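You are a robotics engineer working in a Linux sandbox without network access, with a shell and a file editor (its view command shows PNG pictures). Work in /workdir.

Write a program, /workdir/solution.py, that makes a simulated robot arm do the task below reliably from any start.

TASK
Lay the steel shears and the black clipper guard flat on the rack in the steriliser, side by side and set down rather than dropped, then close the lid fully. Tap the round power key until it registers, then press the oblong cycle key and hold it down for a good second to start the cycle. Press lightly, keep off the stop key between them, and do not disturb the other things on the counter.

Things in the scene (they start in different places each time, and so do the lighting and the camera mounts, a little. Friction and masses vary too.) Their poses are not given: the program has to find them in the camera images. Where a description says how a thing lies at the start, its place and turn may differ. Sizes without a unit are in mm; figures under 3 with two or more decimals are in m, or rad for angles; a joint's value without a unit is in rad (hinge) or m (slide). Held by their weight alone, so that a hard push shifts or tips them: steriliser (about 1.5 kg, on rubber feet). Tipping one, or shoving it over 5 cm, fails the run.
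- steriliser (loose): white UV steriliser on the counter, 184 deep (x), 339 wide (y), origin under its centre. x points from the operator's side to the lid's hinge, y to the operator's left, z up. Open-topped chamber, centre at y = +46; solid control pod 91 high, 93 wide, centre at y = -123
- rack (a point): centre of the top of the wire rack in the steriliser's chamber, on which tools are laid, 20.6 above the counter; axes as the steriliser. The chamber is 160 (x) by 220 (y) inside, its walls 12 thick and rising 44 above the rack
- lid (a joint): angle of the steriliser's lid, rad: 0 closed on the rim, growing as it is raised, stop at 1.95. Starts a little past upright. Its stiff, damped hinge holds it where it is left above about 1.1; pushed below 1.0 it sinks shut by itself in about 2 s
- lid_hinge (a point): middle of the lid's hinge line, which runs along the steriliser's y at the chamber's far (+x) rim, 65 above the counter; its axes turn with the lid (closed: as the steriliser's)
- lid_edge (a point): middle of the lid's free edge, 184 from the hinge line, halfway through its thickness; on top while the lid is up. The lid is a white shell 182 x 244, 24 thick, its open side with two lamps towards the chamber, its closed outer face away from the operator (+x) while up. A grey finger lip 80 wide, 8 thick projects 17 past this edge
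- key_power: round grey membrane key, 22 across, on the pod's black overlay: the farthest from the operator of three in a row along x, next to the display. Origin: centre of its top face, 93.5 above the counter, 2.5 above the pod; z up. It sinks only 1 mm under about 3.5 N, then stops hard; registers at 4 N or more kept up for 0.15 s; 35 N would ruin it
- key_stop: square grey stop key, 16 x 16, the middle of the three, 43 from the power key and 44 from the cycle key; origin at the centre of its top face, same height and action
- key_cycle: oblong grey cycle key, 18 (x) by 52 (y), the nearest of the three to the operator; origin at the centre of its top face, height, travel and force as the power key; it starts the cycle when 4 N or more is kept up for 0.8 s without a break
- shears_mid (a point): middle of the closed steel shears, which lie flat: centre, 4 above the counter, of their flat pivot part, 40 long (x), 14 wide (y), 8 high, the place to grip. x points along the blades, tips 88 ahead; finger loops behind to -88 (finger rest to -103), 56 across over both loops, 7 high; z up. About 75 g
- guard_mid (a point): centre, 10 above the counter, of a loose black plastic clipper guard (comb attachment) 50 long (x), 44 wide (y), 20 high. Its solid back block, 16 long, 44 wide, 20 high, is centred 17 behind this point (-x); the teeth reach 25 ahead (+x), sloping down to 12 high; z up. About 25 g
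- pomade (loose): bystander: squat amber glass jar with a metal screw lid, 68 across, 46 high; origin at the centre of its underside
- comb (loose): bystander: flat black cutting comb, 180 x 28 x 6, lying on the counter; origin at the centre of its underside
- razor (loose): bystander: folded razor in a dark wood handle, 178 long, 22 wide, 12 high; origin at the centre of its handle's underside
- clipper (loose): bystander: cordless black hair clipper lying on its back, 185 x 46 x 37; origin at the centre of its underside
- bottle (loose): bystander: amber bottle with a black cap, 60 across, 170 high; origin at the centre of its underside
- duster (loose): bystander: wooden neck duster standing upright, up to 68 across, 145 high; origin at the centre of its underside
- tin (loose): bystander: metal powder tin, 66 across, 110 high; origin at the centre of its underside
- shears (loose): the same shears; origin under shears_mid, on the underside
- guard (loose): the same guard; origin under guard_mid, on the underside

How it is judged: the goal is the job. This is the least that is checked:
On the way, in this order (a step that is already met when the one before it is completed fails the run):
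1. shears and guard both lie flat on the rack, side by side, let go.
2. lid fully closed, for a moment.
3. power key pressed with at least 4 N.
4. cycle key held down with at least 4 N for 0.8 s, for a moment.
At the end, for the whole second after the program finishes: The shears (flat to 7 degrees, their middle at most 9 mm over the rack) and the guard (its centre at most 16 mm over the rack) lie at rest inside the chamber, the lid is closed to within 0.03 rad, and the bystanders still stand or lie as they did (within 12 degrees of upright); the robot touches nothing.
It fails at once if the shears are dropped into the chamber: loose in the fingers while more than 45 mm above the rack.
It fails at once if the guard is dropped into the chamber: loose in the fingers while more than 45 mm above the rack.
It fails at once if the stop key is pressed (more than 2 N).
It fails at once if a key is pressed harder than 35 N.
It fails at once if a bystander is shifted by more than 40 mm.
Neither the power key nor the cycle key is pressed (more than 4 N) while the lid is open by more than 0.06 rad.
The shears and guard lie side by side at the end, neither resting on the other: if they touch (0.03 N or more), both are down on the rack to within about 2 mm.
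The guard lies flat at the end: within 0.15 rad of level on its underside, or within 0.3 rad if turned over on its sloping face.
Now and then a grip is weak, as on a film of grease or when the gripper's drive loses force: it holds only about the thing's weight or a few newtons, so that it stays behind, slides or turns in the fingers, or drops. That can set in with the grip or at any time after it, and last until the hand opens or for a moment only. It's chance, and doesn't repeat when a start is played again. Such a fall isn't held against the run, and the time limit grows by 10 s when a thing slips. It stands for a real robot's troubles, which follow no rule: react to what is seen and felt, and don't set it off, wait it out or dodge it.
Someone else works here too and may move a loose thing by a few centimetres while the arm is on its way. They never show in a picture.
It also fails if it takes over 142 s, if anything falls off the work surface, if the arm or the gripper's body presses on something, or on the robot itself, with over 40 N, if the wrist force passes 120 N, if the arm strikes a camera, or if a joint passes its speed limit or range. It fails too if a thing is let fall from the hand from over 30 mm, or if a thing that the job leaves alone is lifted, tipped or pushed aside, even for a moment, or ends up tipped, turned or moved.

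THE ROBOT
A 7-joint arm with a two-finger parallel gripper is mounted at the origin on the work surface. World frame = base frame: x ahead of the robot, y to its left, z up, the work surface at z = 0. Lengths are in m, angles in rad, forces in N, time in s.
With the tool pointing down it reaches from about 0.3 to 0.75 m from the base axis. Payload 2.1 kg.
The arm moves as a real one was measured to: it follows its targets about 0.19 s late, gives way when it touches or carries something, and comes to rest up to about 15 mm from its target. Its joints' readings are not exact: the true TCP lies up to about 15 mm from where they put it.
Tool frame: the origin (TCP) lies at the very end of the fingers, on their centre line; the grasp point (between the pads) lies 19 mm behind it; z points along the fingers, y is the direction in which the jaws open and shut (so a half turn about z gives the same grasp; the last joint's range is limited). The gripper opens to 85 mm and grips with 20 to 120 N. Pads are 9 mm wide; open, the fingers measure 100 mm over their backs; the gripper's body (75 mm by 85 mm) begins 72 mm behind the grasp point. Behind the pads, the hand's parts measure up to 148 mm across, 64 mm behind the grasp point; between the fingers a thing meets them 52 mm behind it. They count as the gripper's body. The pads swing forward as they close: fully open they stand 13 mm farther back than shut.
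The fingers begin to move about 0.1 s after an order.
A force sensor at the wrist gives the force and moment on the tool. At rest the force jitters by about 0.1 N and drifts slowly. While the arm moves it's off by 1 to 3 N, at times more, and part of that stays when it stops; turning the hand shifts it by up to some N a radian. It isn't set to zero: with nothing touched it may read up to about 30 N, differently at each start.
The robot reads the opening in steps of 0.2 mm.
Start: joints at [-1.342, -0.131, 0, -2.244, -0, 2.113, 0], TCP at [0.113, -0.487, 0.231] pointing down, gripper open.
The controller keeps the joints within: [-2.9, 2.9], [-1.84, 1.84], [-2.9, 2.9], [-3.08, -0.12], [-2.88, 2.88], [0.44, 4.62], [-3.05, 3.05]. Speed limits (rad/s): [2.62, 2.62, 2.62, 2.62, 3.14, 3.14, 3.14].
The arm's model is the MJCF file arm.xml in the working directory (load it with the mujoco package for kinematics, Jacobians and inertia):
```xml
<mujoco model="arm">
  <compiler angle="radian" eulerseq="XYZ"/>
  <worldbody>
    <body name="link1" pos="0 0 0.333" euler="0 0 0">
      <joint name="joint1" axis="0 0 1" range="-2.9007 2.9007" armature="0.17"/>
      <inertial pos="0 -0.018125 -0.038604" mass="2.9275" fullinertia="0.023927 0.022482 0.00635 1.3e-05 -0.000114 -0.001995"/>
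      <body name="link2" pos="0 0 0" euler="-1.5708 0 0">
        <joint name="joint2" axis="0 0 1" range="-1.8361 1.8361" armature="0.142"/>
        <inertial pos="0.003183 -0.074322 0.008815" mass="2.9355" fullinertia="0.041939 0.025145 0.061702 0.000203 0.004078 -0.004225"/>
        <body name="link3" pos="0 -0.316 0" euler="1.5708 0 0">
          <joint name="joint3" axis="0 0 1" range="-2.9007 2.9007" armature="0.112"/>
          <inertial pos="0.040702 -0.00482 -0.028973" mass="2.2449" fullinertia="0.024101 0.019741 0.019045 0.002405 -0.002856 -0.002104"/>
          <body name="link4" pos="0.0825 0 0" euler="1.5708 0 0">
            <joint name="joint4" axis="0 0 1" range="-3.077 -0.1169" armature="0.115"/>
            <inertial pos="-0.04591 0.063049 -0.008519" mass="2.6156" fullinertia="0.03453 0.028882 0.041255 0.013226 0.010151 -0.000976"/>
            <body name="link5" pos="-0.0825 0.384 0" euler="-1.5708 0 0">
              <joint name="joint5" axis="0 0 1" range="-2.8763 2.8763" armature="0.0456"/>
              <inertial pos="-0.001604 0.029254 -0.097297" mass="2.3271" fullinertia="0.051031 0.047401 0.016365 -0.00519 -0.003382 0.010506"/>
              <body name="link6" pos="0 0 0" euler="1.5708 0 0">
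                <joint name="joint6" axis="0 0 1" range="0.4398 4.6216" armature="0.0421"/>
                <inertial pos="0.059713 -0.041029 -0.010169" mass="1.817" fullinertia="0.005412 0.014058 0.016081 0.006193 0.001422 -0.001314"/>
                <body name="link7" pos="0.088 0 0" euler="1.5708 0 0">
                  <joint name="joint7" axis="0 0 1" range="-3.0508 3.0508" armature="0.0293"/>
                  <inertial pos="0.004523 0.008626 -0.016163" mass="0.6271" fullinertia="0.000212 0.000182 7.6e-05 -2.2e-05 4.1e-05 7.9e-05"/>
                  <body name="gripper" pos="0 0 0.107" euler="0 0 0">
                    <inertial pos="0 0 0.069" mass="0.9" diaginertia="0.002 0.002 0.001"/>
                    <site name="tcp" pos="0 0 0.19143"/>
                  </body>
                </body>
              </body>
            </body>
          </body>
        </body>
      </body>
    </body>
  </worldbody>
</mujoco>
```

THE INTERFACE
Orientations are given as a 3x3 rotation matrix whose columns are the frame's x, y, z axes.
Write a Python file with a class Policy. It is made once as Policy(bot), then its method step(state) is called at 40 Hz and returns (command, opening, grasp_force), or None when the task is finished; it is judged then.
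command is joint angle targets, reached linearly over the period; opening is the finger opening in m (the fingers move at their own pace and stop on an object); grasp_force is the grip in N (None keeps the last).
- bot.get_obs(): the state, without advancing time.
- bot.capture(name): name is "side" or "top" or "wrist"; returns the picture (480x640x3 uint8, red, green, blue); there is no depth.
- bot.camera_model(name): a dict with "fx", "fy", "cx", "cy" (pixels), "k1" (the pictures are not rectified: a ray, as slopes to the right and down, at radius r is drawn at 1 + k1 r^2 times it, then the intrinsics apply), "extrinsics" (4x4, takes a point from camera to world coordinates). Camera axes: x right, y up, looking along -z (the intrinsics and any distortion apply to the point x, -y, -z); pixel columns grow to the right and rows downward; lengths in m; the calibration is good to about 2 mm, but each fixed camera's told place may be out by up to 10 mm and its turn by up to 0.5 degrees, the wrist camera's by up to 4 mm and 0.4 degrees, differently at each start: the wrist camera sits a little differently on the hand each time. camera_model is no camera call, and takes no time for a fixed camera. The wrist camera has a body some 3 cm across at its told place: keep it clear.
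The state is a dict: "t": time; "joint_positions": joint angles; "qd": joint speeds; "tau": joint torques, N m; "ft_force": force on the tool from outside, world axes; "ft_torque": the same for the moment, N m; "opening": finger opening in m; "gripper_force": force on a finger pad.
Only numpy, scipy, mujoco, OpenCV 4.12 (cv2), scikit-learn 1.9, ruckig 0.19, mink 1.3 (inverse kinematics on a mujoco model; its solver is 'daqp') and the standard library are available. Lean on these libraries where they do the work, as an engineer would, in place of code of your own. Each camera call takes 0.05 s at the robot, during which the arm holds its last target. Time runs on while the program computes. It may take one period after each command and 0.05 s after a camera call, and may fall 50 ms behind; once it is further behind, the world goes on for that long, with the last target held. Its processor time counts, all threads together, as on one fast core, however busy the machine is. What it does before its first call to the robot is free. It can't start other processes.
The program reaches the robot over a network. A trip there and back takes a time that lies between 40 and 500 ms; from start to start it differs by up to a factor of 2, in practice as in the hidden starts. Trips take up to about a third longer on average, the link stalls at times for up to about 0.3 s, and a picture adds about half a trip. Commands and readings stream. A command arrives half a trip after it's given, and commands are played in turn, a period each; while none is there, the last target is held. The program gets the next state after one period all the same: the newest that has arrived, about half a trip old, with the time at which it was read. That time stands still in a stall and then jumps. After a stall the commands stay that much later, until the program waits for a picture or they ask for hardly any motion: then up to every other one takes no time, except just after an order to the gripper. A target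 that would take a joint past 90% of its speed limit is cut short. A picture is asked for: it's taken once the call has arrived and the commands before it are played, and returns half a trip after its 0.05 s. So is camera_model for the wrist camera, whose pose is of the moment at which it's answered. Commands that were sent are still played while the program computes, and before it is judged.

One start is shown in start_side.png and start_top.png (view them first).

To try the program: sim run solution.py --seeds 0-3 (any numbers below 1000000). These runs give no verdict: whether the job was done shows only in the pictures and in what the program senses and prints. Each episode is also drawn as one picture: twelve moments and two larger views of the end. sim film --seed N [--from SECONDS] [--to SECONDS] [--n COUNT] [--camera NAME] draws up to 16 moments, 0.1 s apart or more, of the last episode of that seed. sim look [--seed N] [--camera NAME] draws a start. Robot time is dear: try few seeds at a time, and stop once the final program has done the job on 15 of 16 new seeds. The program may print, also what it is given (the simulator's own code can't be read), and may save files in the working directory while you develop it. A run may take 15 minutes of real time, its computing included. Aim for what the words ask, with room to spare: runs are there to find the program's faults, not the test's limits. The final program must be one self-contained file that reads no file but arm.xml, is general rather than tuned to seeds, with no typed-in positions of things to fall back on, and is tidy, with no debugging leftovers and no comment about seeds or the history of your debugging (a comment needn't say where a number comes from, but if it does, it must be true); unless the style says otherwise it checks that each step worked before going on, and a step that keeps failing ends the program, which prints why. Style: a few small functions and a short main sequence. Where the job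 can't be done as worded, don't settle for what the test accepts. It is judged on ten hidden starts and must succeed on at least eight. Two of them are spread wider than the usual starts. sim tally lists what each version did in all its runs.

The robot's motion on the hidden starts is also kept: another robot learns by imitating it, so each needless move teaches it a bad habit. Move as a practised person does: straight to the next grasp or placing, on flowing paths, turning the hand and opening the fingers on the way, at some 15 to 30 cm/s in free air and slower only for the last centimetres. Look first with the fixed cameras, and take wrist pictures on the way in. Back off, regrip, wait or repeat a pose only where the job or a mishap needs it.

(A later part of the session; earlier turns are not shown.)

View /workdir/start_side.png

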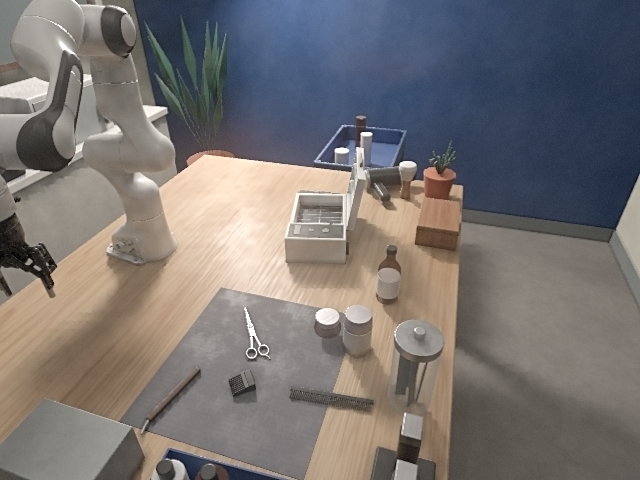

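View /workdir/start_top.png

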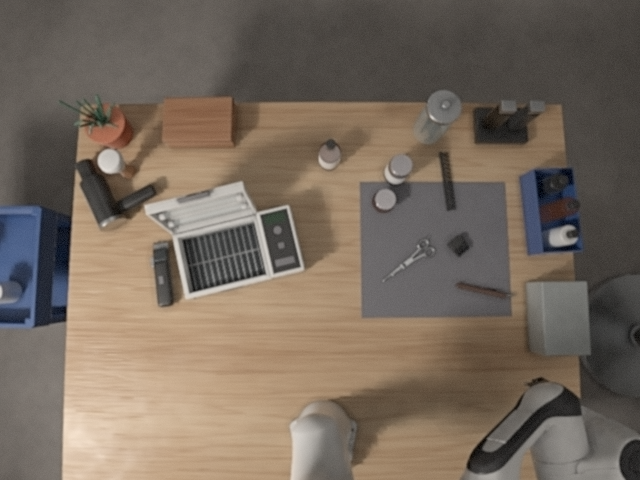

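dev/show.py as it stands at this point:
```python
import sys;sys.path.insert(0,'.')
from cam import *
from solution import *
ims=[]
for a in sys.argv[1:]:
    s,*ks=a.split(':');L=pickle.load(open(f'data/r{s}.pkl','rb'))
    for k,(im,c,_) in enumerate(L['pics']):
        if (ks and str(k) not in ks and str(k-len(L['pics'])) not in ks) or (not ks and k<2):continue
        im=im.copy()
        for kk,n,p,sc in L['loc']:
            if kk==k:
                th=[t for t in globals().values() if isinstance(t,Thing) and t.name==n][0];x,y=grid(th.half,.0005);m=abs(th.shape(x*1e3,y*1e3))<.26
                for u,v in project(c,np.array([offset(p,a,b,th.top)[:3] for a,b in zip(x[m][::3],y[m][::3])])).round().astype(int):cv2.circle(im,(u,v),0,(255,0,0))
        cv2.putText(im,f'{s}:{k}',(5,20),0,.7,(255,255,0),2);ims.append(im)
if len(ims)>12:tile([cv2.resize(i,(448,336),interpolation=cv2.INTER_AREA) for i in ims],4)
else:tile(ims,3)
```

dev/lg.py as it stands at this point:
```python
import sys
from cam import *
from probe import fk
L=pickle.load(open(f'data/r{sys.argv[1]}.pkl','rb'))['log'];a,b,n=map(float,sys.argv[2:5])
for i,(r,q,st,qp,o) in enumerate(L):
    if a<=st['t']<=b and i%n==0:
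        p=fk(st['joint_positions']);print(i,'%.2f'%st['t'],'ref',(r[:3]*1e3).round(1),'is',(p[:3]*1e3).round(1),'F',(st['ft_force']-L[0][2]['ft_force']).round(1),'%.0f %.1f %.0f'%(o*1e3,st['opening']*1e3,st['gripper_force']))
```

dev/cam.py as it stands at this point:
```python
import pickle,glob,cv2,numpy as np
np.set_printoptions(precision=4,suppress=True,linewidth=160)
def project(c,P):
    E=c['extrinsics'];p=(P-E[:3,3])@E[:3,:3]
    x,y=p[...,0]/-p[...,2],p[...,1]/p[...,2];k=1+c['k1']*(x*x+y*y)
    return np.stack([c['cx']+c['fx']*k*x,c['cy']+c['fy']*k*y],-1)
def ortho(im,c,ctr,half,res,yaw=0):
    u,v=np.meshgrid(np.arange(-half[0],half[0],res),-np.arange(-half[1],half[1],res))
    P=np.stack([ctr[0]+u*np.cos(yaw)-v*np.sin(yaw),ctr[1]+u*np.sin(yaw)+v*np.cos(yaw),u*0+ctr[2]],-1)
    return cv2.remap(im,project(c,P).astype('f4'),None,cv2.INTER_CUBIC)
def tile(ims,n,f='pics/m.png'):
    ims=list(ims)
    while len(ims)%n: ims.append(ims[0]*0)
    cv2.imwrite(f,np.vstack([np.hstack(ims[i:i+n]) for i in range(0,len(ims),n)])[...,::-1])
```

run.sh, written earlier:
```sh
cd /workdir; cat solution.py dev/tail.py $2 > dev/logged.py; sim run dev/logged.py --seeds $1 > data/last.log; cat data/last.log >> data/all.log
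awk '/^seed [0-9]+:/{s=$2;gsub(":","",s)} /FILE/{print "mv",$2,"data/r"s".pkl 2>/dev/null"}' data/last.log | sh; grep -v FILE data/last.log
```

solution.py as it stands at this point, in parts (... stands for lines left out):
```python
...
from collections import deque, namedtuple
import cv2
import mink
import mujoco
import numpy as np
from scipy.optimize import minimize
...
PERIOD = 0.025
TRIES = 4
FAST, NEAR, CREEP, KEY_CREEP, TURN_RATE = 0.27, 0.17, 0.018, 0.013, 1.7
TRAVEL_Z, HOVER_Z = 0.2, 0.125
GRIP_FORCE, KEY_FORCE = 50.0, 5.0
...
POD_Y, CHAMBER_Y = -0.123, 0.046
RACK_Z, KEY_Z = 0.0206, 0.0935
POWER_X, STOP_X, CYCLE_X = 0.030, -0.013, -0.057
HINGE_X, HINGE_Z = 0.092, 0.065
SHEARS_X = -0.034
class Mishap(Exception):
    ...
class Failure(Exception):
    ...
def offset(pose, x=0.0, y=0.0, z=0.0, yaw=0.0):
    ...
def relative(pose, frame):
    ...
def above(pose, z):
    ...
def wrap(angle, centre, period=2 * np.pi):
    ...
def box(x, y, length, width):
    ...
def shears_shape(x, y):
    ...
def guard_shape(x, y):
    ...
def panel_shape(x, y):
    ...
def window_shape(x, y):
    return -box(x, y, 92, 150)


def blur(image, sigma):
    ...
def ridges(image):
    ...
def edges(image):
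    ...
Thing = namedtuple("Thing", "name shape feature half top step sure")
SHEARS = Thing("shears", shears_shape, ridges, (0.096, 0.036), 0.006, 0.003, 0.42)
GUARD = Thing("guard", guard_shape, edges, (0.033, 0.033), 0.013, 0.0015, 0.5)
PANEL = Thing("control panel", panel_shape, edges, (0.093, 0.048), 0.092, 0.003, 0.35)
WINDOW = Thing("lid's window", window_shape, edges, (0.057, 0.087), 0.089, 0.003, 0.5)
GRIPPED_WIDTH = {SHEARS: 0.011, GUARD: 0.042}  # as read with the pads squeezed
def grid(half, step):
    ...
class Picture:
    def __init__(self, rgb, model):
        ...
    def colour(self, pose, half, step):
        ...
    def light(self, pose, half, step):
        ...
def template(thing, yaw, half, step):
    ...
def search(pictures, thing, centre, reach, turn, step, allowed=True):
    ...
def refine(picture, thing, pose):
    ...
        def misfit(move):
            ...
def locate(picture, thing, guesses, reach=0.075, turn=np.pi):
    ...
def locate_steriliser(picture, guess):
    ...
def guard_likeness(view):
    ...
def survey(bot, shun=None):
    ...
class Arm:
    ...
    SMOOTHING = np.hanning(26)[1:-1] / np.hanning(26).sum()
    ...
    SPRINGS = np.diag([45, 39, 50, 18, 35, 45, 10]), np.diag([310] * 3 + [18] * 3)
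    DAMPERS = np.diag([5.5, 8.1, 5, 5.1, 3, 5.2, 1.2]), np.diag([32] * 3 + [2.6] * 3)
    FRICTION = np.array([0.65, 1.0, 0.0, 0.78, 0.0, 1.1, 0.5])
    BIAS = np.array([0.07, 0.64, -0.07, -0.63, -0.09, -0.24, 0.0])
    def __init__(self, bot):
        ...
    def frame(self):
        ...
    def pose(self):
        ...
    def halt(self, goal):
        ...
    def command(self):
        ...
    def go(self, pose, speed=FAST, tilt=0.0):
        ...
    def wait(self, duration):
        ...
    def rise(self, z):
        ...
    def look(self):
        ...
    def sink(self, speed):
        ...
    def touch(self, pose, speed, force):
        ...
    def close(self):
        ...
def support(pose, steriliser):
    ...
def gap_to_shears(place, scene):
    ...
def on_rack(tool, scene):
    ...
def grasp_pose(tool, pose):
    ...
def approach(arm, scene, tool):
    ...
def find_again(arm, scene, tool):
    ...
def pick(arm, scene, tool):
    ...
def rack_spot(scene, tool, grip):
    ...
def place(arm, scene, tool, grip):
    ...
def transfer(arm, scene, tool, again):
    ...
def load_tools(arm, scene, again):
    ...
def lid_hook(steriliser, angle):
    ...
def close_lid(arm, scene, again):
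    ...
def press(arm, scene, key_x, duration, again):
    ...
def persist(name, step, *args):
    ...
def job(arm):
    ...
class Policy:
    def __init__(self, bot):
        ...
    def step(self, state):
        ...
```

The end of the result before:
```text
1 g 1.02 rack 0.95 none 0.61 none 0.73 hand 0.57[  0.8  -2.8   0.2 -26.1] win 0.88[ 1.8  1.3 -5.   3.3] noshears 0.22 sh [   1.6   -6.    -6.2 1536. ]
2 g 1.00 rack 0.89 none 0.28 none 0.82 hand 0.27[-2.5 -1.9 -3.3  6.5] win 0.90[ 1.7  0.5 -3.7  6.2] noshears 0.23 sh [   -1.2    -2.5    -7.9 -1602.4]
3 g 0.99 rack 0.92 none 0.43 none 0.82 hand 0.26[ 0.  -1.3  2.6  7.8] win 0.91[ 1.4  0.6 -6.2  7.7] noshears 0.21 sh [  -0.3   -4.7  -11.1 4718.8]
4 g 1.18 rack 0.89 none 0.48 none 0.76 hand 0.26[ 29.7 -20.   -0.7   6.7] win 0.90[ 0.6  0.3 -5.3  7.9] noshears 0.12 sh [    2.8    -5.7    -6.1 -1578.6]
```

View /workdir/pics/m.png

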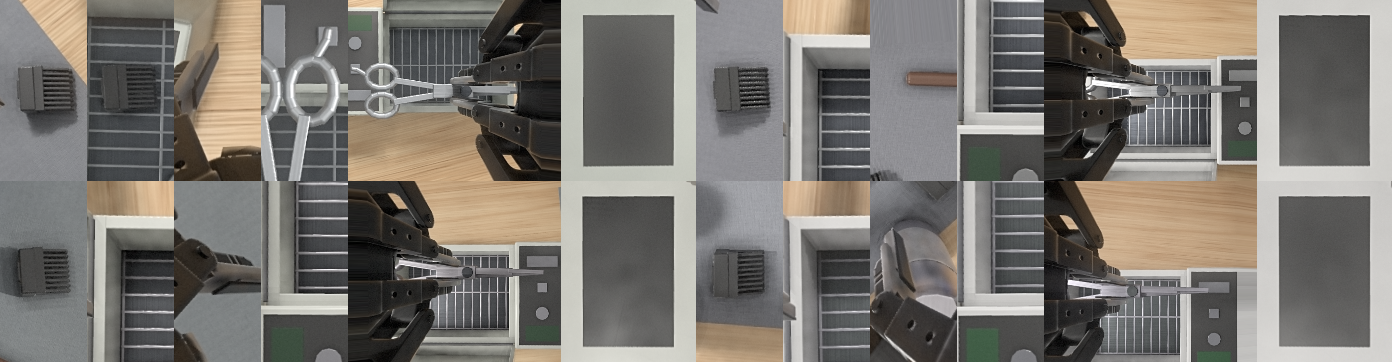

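```bash
cd /workdir; sed -i 's/box(x, y, 92, 150)/box(x, y, 90, 146)/' solution.py; sh dev/run.sh 5-14 | grep -v -E "see control|drawn"; python dev/show.py $(for s in 5 6 7 8 9 10 11 12 13 14; do echo $s:4:-2; done)
```

View /workdir/pics/m.png

```text
seed 5: ran (42.54 s, 1.42 s of it while the program computed)
  peaks (forces smoothed over 0.04 s; joint_speed as a share of its limit): {'wrist_N': 13.48, 'joint_speed': 0.29}
  printed:
    5.1 see shears [ 0.5027 -0.2907  0.0008 -2.4148] 0.73
    6.8 touch err [-0.9  1.9  2.7  2.4]
    13.6 touch err [-0.4 -1.  -0.4  0.7]
    17.8 see guard [ 0.6103 -0.3431  0.0086 -0.3379] 0.74
    25.8 touch err [ 0.1 -1.6 -3.8  2. ]
    28.2 see shears [ 0.5235  0.1866  0.0233 -1.598 ] 0.90
    28.2 see guard [ 0.6032  0.1618  0.0296 -0.0365] 0.53
    36.1 touch err [ 0.5 -3.9 -0.7  7.5]
    39.1 touch err [ 0.4 -3.6 -2.   7.6]
seed 6: ran (42.73 s, 1.45 s of it while the program computed)
  peaks (forces smoothed over 0.04 s; joint_speed as a share of its limit): {'wrist_N': 12.67, 'joint_speed': 0.56}
  printed:
    4.5 see shears [ 0.426  -0.3841  0.0066 -2.6418] 0.85
    6.5 touch err [-1.2  1.  -3.   1.8]
    13.7 touch err [-0.8 -0.9 -6.   0.8]
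    17.3 see guard [ 0.4193 -0.2659  0.0086 -1.0036] 1.23
    25.4 touch err [-0.3 -0.7 -6.7  4.3]
    27.8 see shears [ 0.5201  0.0743  0.0279 -1.5561] 0.84
    27.8 see guard [0.582  0.0485 0.0358 0.0949] 0.94
    35.9 touch err [ 0.6 -0.7 -5.4  2.2]
    39.2 touch err [ 1.2 -0.9 -6.7  1.8]
seed 7: ran (46.92 s, 1.5 s of it while the program computed)
  peaks (forces smoothed over 0.04 s; joint_speed as a share of its limit): {'wrist_N': 13.09, 'joint_speed': 0.32}
  printed:
    6.0 see shears [ 0.5396 -0.3888  0.0099 -0.8062] 0.82
    8.3 touch err [-1.4  1.9 -4.9  2.2]
    16.2 touch err [-0.1 -0.6 -2.7  0.7]
    20.2 see guard [ 0.4599 -0.2586  0.01    0.3561] 0.96
    28.8 touch err [ 0.1 -1.3 -2.1  0.6]
    31.6 see shears [0.5493 0.1296 0.0264 1.5212] 0.82
    31.6 see guard [ 0.6203  0.1551  0.0328 -0.0268] 0.93
    40.0 touch err [ 0.4 -3.5 -3.6  7.9]
    43.2 touch err [ 0.8 -2.7 -4.8  5.7]
seed 8: ran (48.47 s, 1.46 s of it while the program computed)
  peaks (forces smoothed over 0.04 s; joint_speed as a share of its limit): {'wrist_N': 13.28, 'joint_speed': 0.41}; upsets: ['shears was moved 16 mm at 4.8 s']
  printed:
    5.8 see shears [ 0.411  -0.2426  0.0045  1.5346] 0.87
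    8.0 touch err [-0.8  1.7 -2.5  3.1]
    16.1 touch err [-0.7 -1.2 -3.1  0.2]
    21.0 see guard [ 0.4614 -0.4674  0.007   2.6854] 0.99
    30.6 touch err [-0.2 -1.  -6.8  1. ]
    33.3 see shears [0.4563 0.1758 0.0243 4.8922] 0.85
    33.3 see guard [0.5239 0.1553 0.0306 3.2786] 0.96
    41.7 touch err [ 0.6 -2.5 -3.9  8. ]
    44.8 touch err [ 1.4 -2.8 -5.1  8. ]
seed 9: ran (46.55 s, 1.46 s of it while the program computed)
  peaks (forces smoothed over 0.04 s; joint_speed as a share of its limit): {'wrist_N': 13.11, 'joint_speed': 0.36}; upsets: ['shears was moved 22 mm at 4.6 s']
  printed:
    5.7 see shears [ 0.444  -0.3401  0.0015  2.1275] 0.53
    7.5 touch err [-0.7  1.8  1.5  2.8]
    15.2 touch err [-0.8 -0.9 -4.1  0.7]
    19.6 see guard [ 0.3408 -0.3557  0.008  -3.4734] 0.98
    28.5 touch err [-0.2 -0.5 -5.3 -0.6]
    31.1 see shears [0.5096 0.1416 0.0277 4.8732] 0.90
    31.1 see guard [ 0.5753  0.1305  0.0327 -2.9617] 0.97
    39.6 touch err [ 0.6 -0.7 -4.3  2. ]
    42.9 touch err [ 1.1 -0.8 -5.6  1.7]
seed 10: ran (41.99 s, 1.49 s of it while the program computed)
  peaks (forces smoothed over 0.04 s; joint_speed as a share of its limit): {'wrist_N': 15.13, 'joint_speed': 0.54}
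  printed:
    4.2 see shears [ 0.3112 -0.3094 -0.0015  2.9516] 0.79
    6.1 touch err [0.2 1.1 2.7 2.2]
    13.2 touch err [-0.  -0.7 -0.5  0.9]
    17.4 see guard [ 0.5956 -0.3978  0.0062 -1.2447] 1.21
    25.9 touch err [ 0.2 -1.4 -3.5  0.7]
    28.3 see shears [0.4912 0.1335 0.0204 4.7034] 0.85
    28.3 see guard [ 0.5448  0.0909  0.0288 -0.0701] 1.15
    36.0 touch err [ 0.1 -3.5  0.1  8.1]
    38.6 touch err [ 0.5 -3.4 -1.2  9. ]
seed 11: ran (43.73 s, 1.47 s of it while the program computed)
  peaks (forces smoothed over 0.04 s; joint_speed as a share of its limit): {'wrist_N': 15.28, 'joint_speed': 0.24}
  printed:
    5.2 see shears [ 0.5688 -0.2968  0.003  -2.8513] 0.88
    6.9 touch err [-0.6  1.1  1.6  2.1]
    13.5 touch err [-0.5 -0.8 -0.2  0.7]
    18.1 see guard [ 0.462  -0.4819  0.0097  3.5229] 0.93
    26.2 touch err [-0.4 -1.4 21.7  1.1]
    27.4 touch err [12.8 -0.7 18.3  0.1]
    29.8 see shears [ 0.5059  0.1181  0.0237 -1.6923] 0.86
    29.8 see guard [0.5747 0.0875 0.0285 3.14  ] 0.92
    37.6 touch err [ 0.1 -3.7 -0.9  8. ]
    40.3 touch err [ 0.4 -4.1 -2.1 11. ]
seed 12: ran (47.53 s, 1.43 s of it while the program computed)
  peaks (forces smoothed over 0.04 s; joint_speed as a share of its limit): {'wrist_N': 13.39, 'joint_speed': 0.5}
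  printed:
    6.1 see shears [ 0.6502 -0.3174  0.0134 -0.3796] 0.96
    8.5 touch err [-1.4  2.  -7.2  8.5]
    16.7 touch err [ 0.2 -1.7 -4.1  0.6]
    20.9 see guard [ 0.5    -0.1366  0.0112  3.928 ] 1.18
    29.4 touch err [ 0.6 -1.9  0.4  0.4]
    32.3 see shears [0.4404 0.3217 0.0297 1.5   ] 0.82
    32.3 see guard [0.5051 0.3508 0.0333 3.1042] 0.96
    40.8 touch err [ 1.7 -3.9 -4.8  7.9]
    43.9 touch err [ 2.1 -3.2 -5.9  6.6]
seed 13: ran (49.23 s, 1.47 s of it while the program computed)
  peaks (forces smoothed over 0.04 s; joint_speed as a share of its limit): {'wrist_N': 14.62, 'joint_speed': 0.54}; upsets: ['shears was moved 32 mm at 5.0 s']
  printed:
    6.5 see shears [ 0.5434 -0.1846  0.0061  1.5177] 0.63
    8.8 touch err [-1.7  0.8 -2.6  2.3]
    16.9 touch err [ 0.7 -1.2 -3.4  0. ]
    21.5 see guard [ 0.4947 -0.3918  0.0086 -1.4888] 1.18
    31.3 touch err [ 0.5 -1.5 -5.3  6.5]
    33.9 see shears [0.4619 0.2015 0.0285 4.6911] 0.88
    33.9 see guard [0.5193 0.1785 0.0316 0.011 ] 0.88
    42.4 touch err [ 0.9 -3.4 -3.7  8.1]
    45.5 touch err [ 1.5 -3.  -4.9  7.5]
seed 14: ran (43.78 s, 1.41 s of it while the program computed)
  peaks (forces smoothed over 0.04 s; joint_speed as a share of its limit): {'wrist_N': 12.06, 'joint_speed': 0.56}
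  printed:
    4.5 see shears [ 0.4456 -0.451   0.0111 -1.292 ] 0.89
    6.7 touch err [-0.2  3.1 -6.8  4.7]
    14.6 touch err [ 0.  -1.2 -3.4  0.6]
    18.6 see guard [ 0.4966 -0.173   0.0093 -1.3155] 1.08
    26.9 touch err [ 0.4 -1.9 -2.   0.1]
    29.5 see shears [0.4211 0.2485 0.0246 1.7718] 0.90
    29.5 see guard [0.4733 0.292  0.0316 0.2057] 0.98
    37.5 touch err [ 0.9 -2.9 -3.1  8.3]
    40.3 touch err [ 1.6 -1.9 -4.3  5.2]
10 run
```

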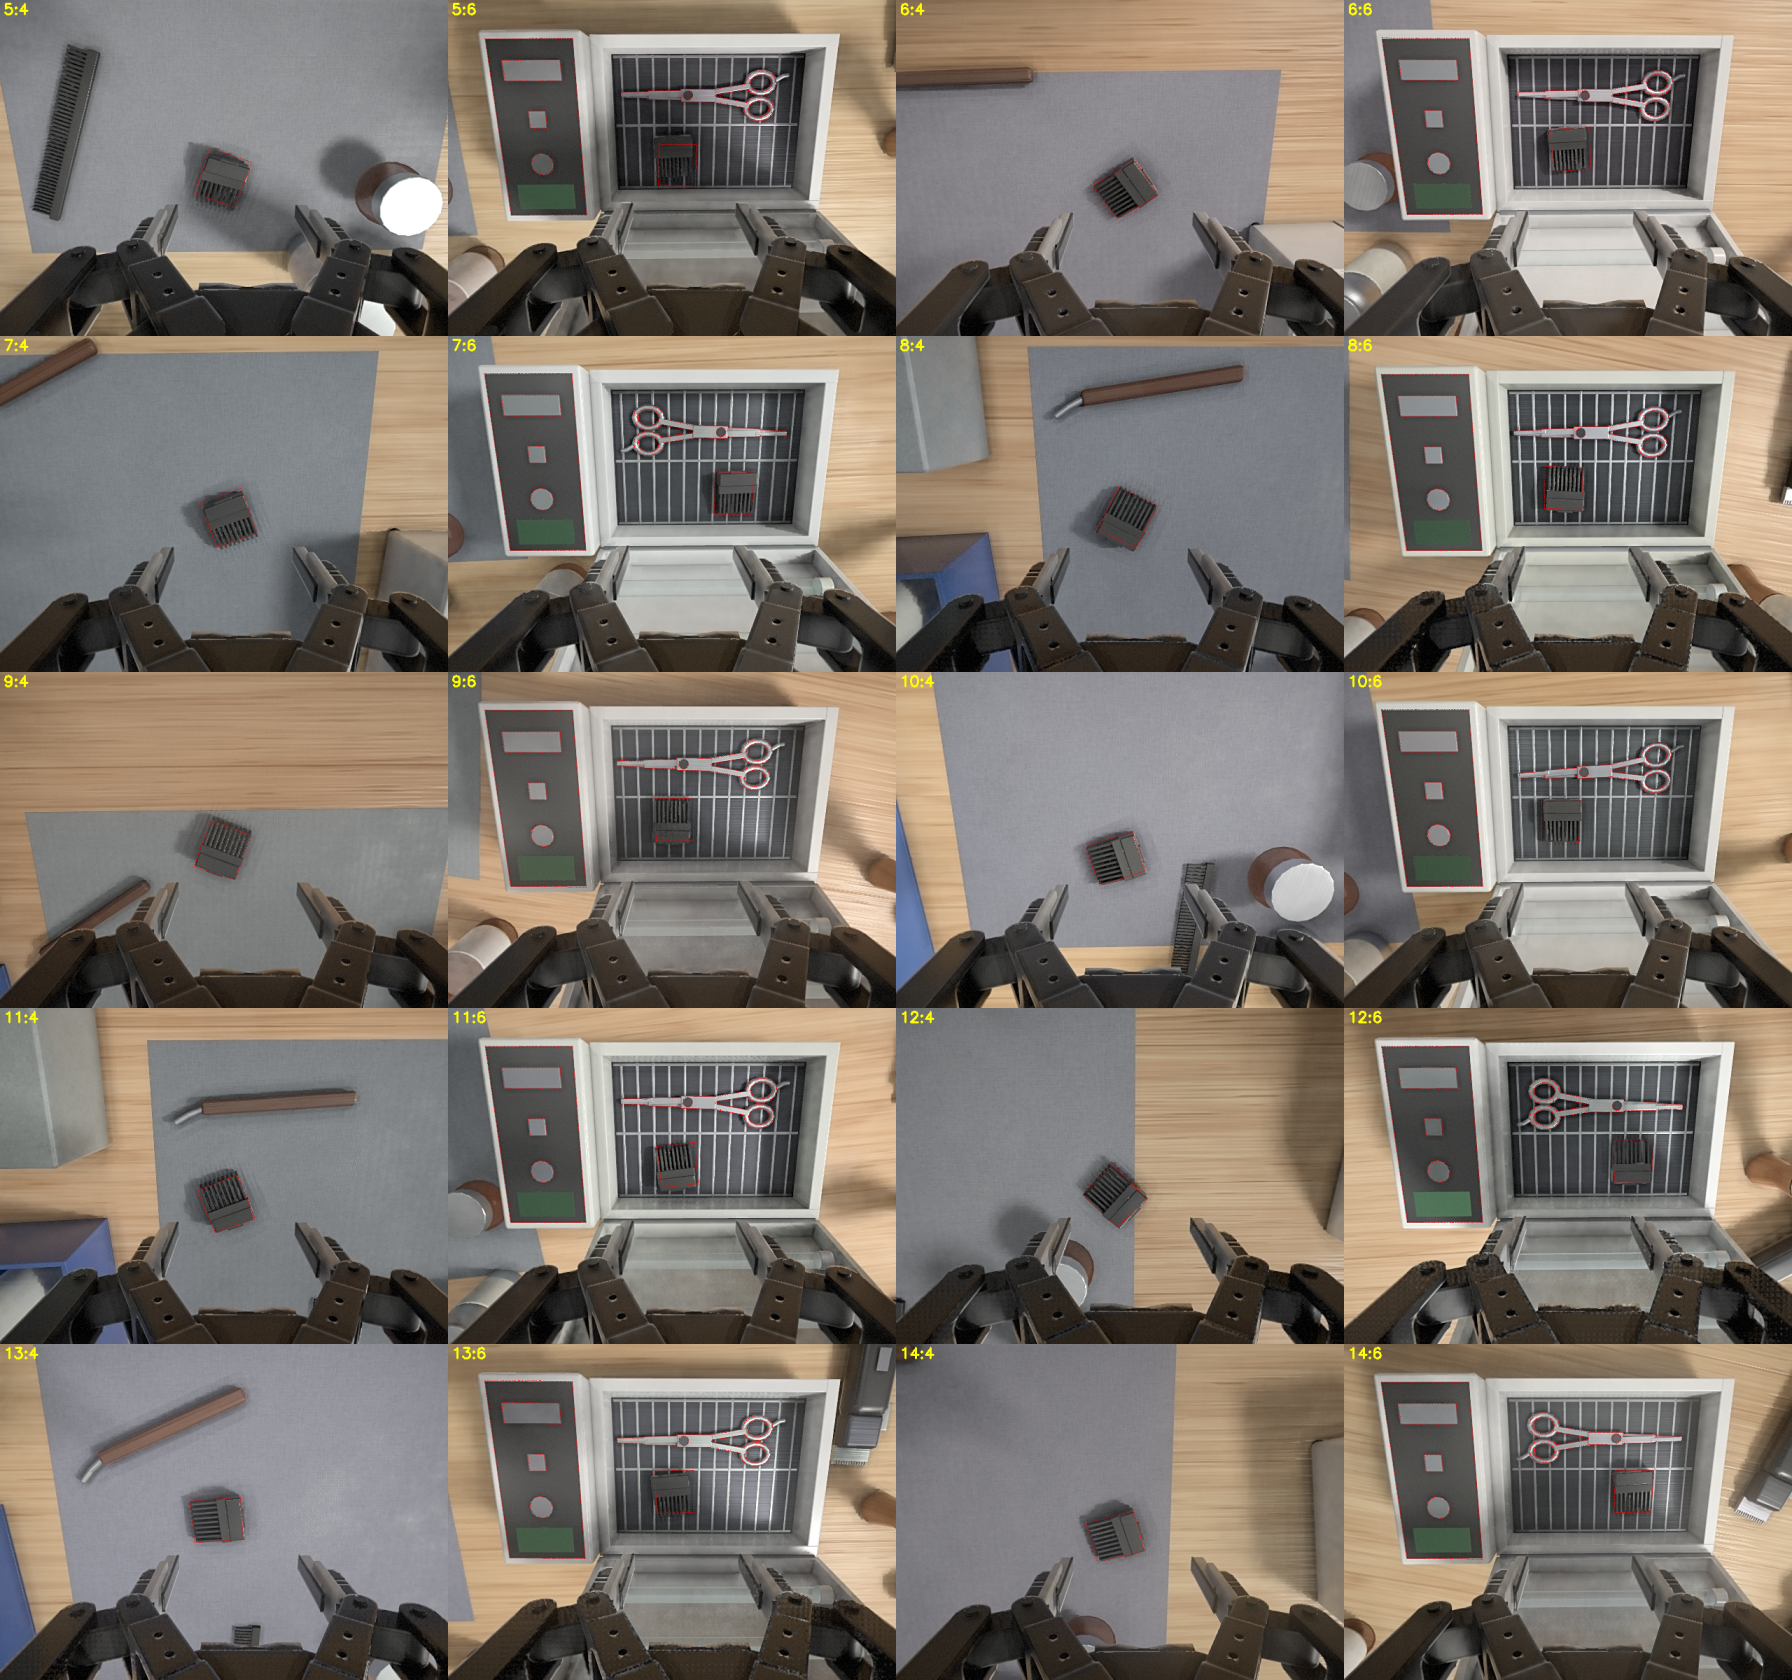

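```bash
cd /workdir; python dev/lg.py 11 18.5 29 5; python dev/show.py 11:5 9:2 13:2 5:4:5:6; sim film --seed 11 --from 25 --to 28.3 --n 12 --camera wrist
```

View /workdir/pics/m.png

```text
560 18.54 ref [ 426.3 -477.   134.3] is [ 429.3 -477.2  136.3] F [0.2 0.  0.6] 70 69.9 0
565 18.54 ref [ 429.2 -477.   131. ] is [ 429.3 -477.2  136.3] F [0.2 0.  0.6] 70 69.9 0
570 18.77 ref [ 436.9 -477.   122.2] is [ 429.3 -477.2  136.3] F [0.2 0.3 0.3] 70 69.9 0
575 18.93 ref [ 448.8 -477.   108.6] is [ 429.3 -477.2  136.3] F [ 0.1 -0.   0.1] 70 69.9 0
580 19.05 ref [ 461.1 -477.    93. ] is [ 429.2 -477.1  136. ] F [0.3 0.2 0.3] 70 69.9 0
585 19.12 ref [ 469.8 -477.    75.7] is [ 429.  -476.7  134.2] F [-0.9 -0.   1. ] 70 69.9 0
590 19.32 ref [ 473.5 -477.    56.4] is [ 436.4 -475.5  120.2] F [0.4 0.3 1.5] 70 69.9 0
595 19.40 ref [ 474.1 -477.    36.6] is [ 444.2 -475.2  110.6] F [-1.5  0.3  0.1] 70 69.9 0
600 19.52 ref [ 474.1 -477.    21.5] is [ 456.6 -474.9   96. ] F [-0.3  0.4  0.5] 70 69.9 0
605 19.69 ref [ 474.1 -477.    14.2] is [ 469.4 -475.4   72.4] F [ 1.  -0.   0.9] 0 69.9 0
610 19.79 ref [ 474.1 -477.    12.7] is [ 471.7 -475.8   57. ] F [1.3 0.1 0.2] 0 69.9 0
615 19.87 ref [ 474.1 -477.    12.7] is [ 472.  -476.1   44.9] F [-0.6 -0.5 -0.7] 0 69.9 0
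620 20.03 ref [ 474.1 -477.    12.7] is [ 472.2 -476.3   21.8] F [-0.3 -0.1 -1.2] 0 69.9 0
625 20.14 ref [ 474.1 -477.    12.7] is [ 472.  -476.2   14. ] F [ 0.4  0.3 -0.5] 0 69.9 0
630 20.31 ref [ 474.1 -477.    12.7] is [ 472.1 -476.2   12.4] F [ 0.2  0.1 -0.1] 0 47.8 0
635 20.36 ref [ 474.1 -477.    12.7] is [ 472.3 -476.5   13.1] F [ 0.4 -0.3  0.9] 0 41.4 55
640 20.54 ref [ 474.1 -477.    13.1] is [ 473.2 -477.3   14.6] F [ 0.1  0.1 -0.1] 0 41.4 54
645 20.68 ref [ 474.1 -477.    18.3] is [ 473.2 -477.3   14.6] F [ 0.1  0.2 -0. ] 0 41.4 54
650 20.81 ref [ 474.1 -477.    35. ] is [ 473.2 -477.3   14.6] F [-0.  -0.1  0.2] 0 41.4 54
655 20.93 ref [ 474.1 -476.9   63.2] is [ 473.2 -477.3   14.6] F [ 0.  -0.1  0.1] 0 41.4 54
660 21.03 ref [ 474.4 -474.5   95. ] is [ 473.2 -477.3   14.6] F [-0.1 -0.1 -0. ] 0 41.4 54
665 21.18 ref [ 475.7 -465.   124.1] is [ 474.1 -478.1   19.5] F [ 1.  -0.4 -0.5] 0 41.4 54
670 21.31 ref [ 478.1 -447.3  149.4] is [ 474.7 -478.8   37. ] F [ 1.6 -0.5 -1.6] 0 41.4 54
675 21.39 ref [ 481.1 -425.3  172.5] is [ 475.1 -479.1   56.5] F [ 0.4 -0.7 -1.7] 0 41.4 54
680 21.55 ref [ 484.4 -401.1  191.9] is [ 477.2 -477.2   99.8] F [ 0.2 -1.4  0.5] 0 41.4 54
685 21.67 ref [ 488.2 -373.3  203.5] is [ 480.2 -467.6  127.8] F [-0.9 -0.4  0.5] 0 41.4 54
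690 21.80 ref [ 492.5 -341.9  207.1] is [ 484.8 -447.6  154.7] F [-0.6 -1.5  0.1] 0 41.4 54
695 21.93 ref [ 497.  -308.9  207.4] is [ 488.4 -424.6  177.1] F [0.6 1.8 1.3] 0 41.4 54
700 22.06 ref [ 501.5 -275.8  207.4] is [ 491.5 -398.5  197.3] F [0.1 0.3 0.6] 0 41.4 54
705 22.18 ref [ 506.  -242.6  207.4] is [ 494.7 -372.1  207.1] F [ 0.2 -1.2  2.6] 0 41.4 54
710 22.27 ref [ 510.5 -209.5  207.4] is [ 497.  -345.6  208.7] F [-0.2 -0.5  0.2] 0 41.4 54
715 22.43 ref [ 515.  -176.4  207.4] is [ 501.4 -304.5  206.7] F [ 1.   0.4 -1.7] 0 41.4 54
720 22.56 ref [ 519.5 -143.3  207.4] is [ 505.6 -269.   206.2] F [ 1.4 -0.1 -0.2] 0 41.4 54
725 22.66 ref [ 524.1 -110.1  207.4] is [ 508.8 -242.6  206.4] F [-0.2 -1.5 -1.9] 0 41.4 54
730 22.80 ref [528.6 -77.  207.4] is [ 513.4 -205.2  206.8] F [-0.  -0.1  0.7] 0 41.4 54
735 22.93 ref [533.1 -43.9 207.4] is [ 517.9 -169.9  206.8] F [0.2 0.5 1. ] 0 41.4 54
740 23.02 ref [537.6 -10.7 207.4] is [ 521.  -145.6  206.8] F [-1.5  1.3  0.2] 0 41.4 54
745 23.18 ref [542.1  22.4 207.4] is [ 526.3 -103.8  206.7] F [-1.5  0.2 -0.3] 0 41.4 54
750 23.30 ref [546.4  54.  207.4] is [530.5 -73.1 206.8] F [ 0.9  0.4 -0.1] 0 41.4 54
755 23.39 ref [549.7  78.  207.4] is [533.5 -48.9 206.8] F [ 0.5 -0.5 -0.6] 0 41.4 54
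760 23.56 ref [551.2  89.5 207.4] is [540.3  -4.9 207.5] F [ 0.4  0.6 -1.3] 0 41.4 54
765 23.65 ref [551.6  91.9 207.4] is [543.8  19.3 207.7] F [-1.4  0.9 -0.3] 0 41.4 54
770 23.77 ref [551.6  91.9 207.4] is [548.   49.4 207.7] F [-0.6  1.5  0.9] 0 41.4 54
775 24.57 ref [551.7  91.9 206.9] is [554.2  90.7 207.7] F [-0.1 -0.1 -0.1] 0 41.4 54
780 24.69 ref [553.1  91.4 202.8] is [554.2  90.7 207.7] F [-0.2  0.   0. ] 0 41.4 54
785 24.82 ref [556.8  90.1 191.5] is [554.2  90.7 207.7] F [-0.   0.1  0.1] 0 41.4 54
790 24.92 ref [562.5  88.  174.2] is [554.2  90.7 207.7] F [ 0.  -0.  -0.2] 0 41.4 54
795 25.06 ref [568.5  85.8 154.7] is [554.   90.7 206.8] F [-0.   0.2  0.3] 0 41.4 54
800 25.19 ref [573.2  84.1 134.8] is [554.4  90.2 200.3] F [ 0.1 -0.5  0.7] 0 41.4 54
805 25.32 ref [575.4  83.3 114.5] is [557.8  88.4 187.5] F [-1.  -0.7  0.6] 0 41.4 54
810 25.46 ref [575.8  83.2  93.7] is [564.1  85.8 168.6] F [-1.5 -0.3  0.1] 0 41.4 54
815 25.54 ref [575.9  83.2  72.9] is [568.1  84.1 155.4] F [-1.5 -0.   0.8] 0 41.4 54
820 25.67 ref [575.9  83.2  54.1] is [573.1  82.4 135.7] F [-0.3  0.8 -0.5] 0 41.4 54
825 25.83 ref [575.9  83.2  41.1] is [575.9  81.9 109. ] F [-0.3  0.9 -0.6] 0 41.4 54
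830 25.92 ref [575.9  83.2  34.9] is [575.8  81.8  95.3] F [-0.2  0.3 -0.3] 0 41.4 54
835 26.06 ref [575.9  83.2  32.2] is [575.5  81.8  71.8] F [-0.2  0.4 -0.7] 0 41.4 54
840 26.19 ref [575.9  83.2  30.8] is [579.   81.9  54. ] F [3.8 0.1 6.9] 0 41.4 54
845 26.32 ref [575.9  83.2  31.6] is [585.   82.2  52.8] F [ 0.7 -1.1  8. ] 0 41.4 54
850 26.44 ref [575.9  83.2  33.3] is [585.7  82.3  52.5] F [ 0.7 -1.2  8.7] 0 41.4 54
855 26.52 ref [575.9  83.2  34.4] is [586.2  82.3  52.4] F [ 0.9 -1.2 10.2] 0 41.4 54
860 26.68 ref [575.9  83.2  33.4] is [587.6  82.4  52. ] F [ 0.6 -1.   9.9] 0 41.4 54
865 26.79 ref [575.9  83.2  31.3] is [587.7  82.4  52.1] F [ 1.  -1.1  9.2] 0 41.4 54
870 26.95 ref [575.9  83.2  29. ] is [587.7  82.4  52.1] F [ 1.1 -0.9  8.4] 0 41.4 54
875 27.06 ref [575.9  83.2  26.8] is [587.7  82.4  52.1] F [ 1.1 -1.2  8.5] 0 41.4 54
880 27.20 ref [575.9  83.2  24.5] is [587.6  82.4  52. ] F [ 1.2 -1.2 10.9] 0 41.4 54
885 27.32 ref [575.9  83.2  22.3] is [588.   82.4  51.8] F [ 1.1 -1.2 11.3] 0 41.4 54
890 27.45 ref [575.9  83.2  21. ] is [588.8  82.5  51.6] F [ 1.4 -0.7 12.1] 0 41.4 54
895 27.54 ref [575.9  83.2  23.2] is [589.6  82.5  51.4] F [ 1.4 -1.1 12.7] 0 41.4 54
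900 27.70 ref [575.9  83.2  31.6] is [591.1  82.6  51. ] F [ 1.6 -1.  14.4] 62 41.4 54
905 27.82 ref [575.9  83.2  43.1] is [592.1  82.7  50.7] F [ 1.7 -1.3 15.3] 62 41.4 54
910 27.93 ref [575.9  83.2  50.3] is [593.1  82.7  50.6] F [ 1.4 -1.  13.6] 62 41.4 54
915 28.07 ref [575.9  83.2  53.2] is [592.6  82.6  51. ] F [ 2.5 -0.6  8.5] 62 41.4 54
920 28.15 ref [575.9  83.2  62.4] is [590.4  82.3  51.6] F [0.8 0.5 4.5] 62 41.4 54
925 28.32 ref [575.9  83.2  84.2] is [582.3  81.2  53.2] F [-0.1 -0.1  1.4] 62 60.9 0
930 28.43 ref [575.7  83.2 115.1] is [580.2  80.9  53.6] F [0.4 0.1 2. ] 62 62.0 0
935 28.52 ref [574.7  83.8 147.9] is [580.1  80.9  53.8] F [0.3 0.3 1.3] 62 62.0 0
940 28.69 ref [572.4  85.3 177.6] is [579.4  80.8  60.4] F [ 0.1 -0.1 -1.4] 62 62.0 0
945 28.77 ref [569.8  86.8 198. ] is [579.9  80.9  72.7] F [-0.5 -0.7 -1.6] 62 62.0 0
950 28.96 ref [568.5  87.6 206.6] is [580.9  81.1 118.7] F [ 2.5  0.5 -0.4] 62 62.0 0
picture: /workdir/pics/part_0_11.png
```

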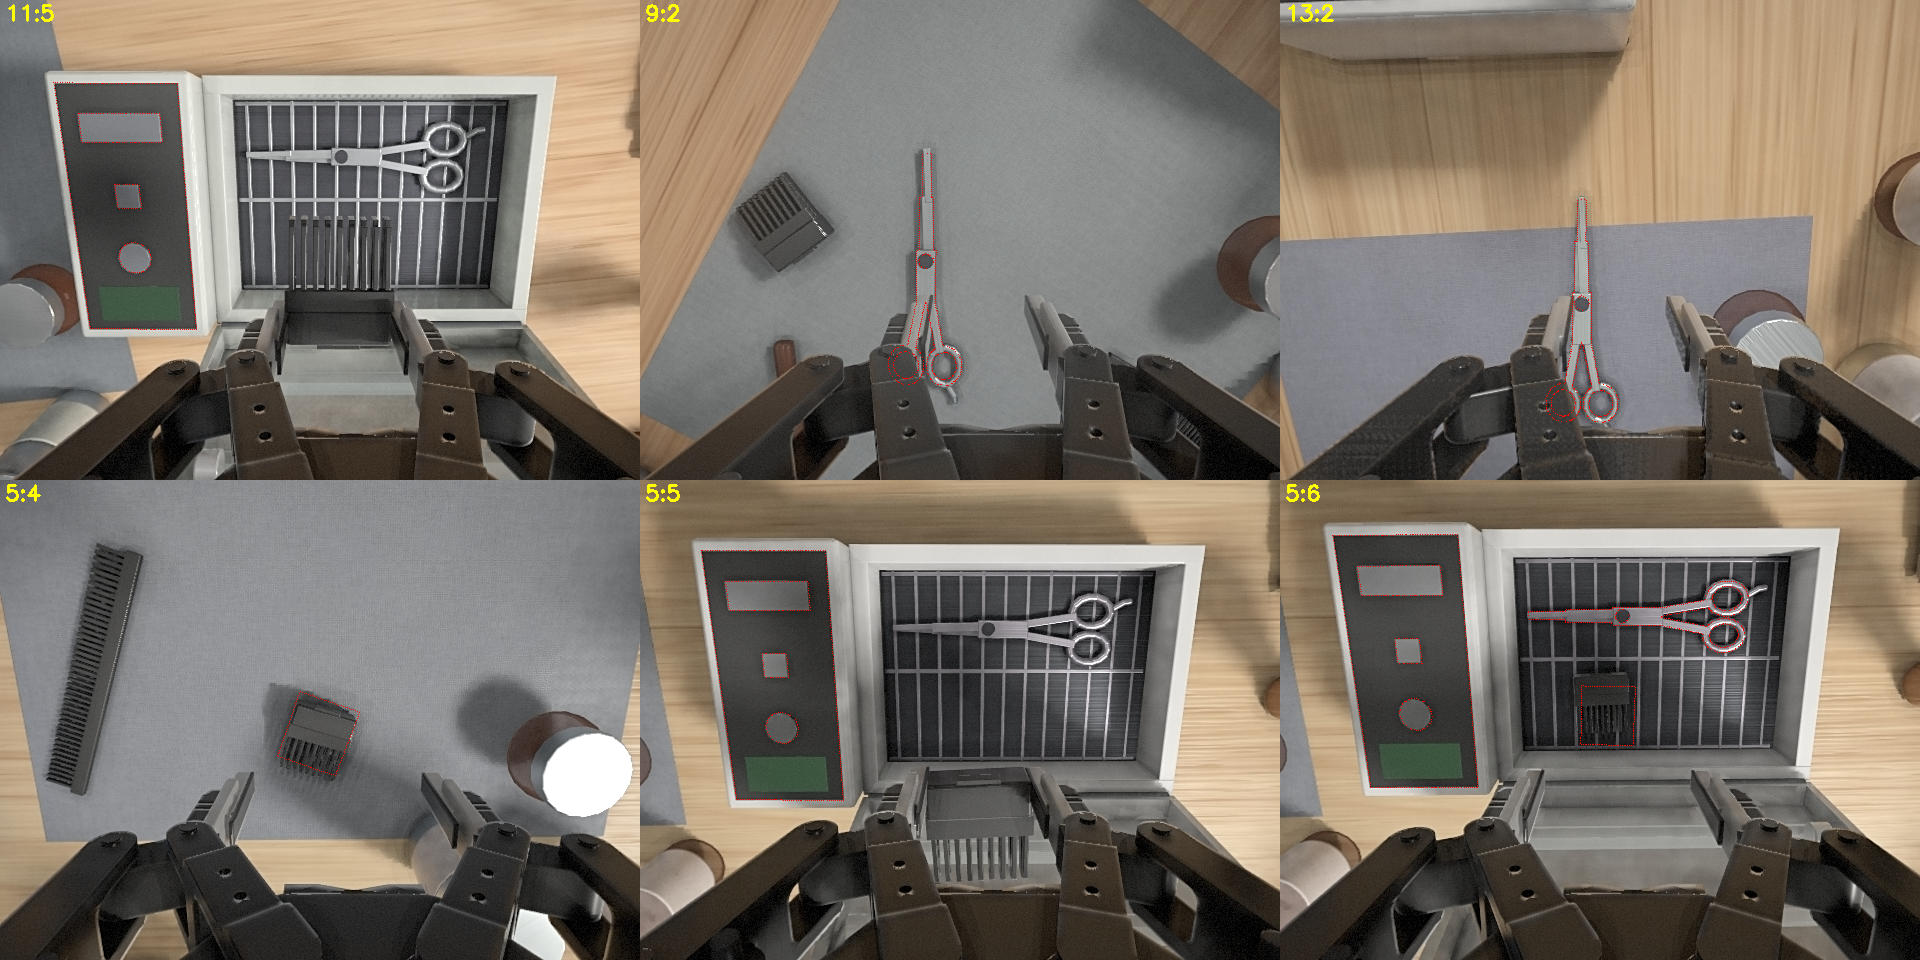

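View /workdir/pics/part_0_11.png

```bash
cd /workdir; f=$(sim film --seed 11 --from 20 --to 24.4 --n 12 --camera wrist | awk '{print $2}'); cp $f pics/m2.png; python - <<'E'
import sys;sys.path.insert(0,'dev')
from cam import *
tile([pickle.load(open(f'data/r{s}.pkl','rb'))['pics'][5][0][180:420,220:460] for s in range(1,15)],7)
E
```

View /workdir/pics/m2.png

View /workdir/pics/m.png

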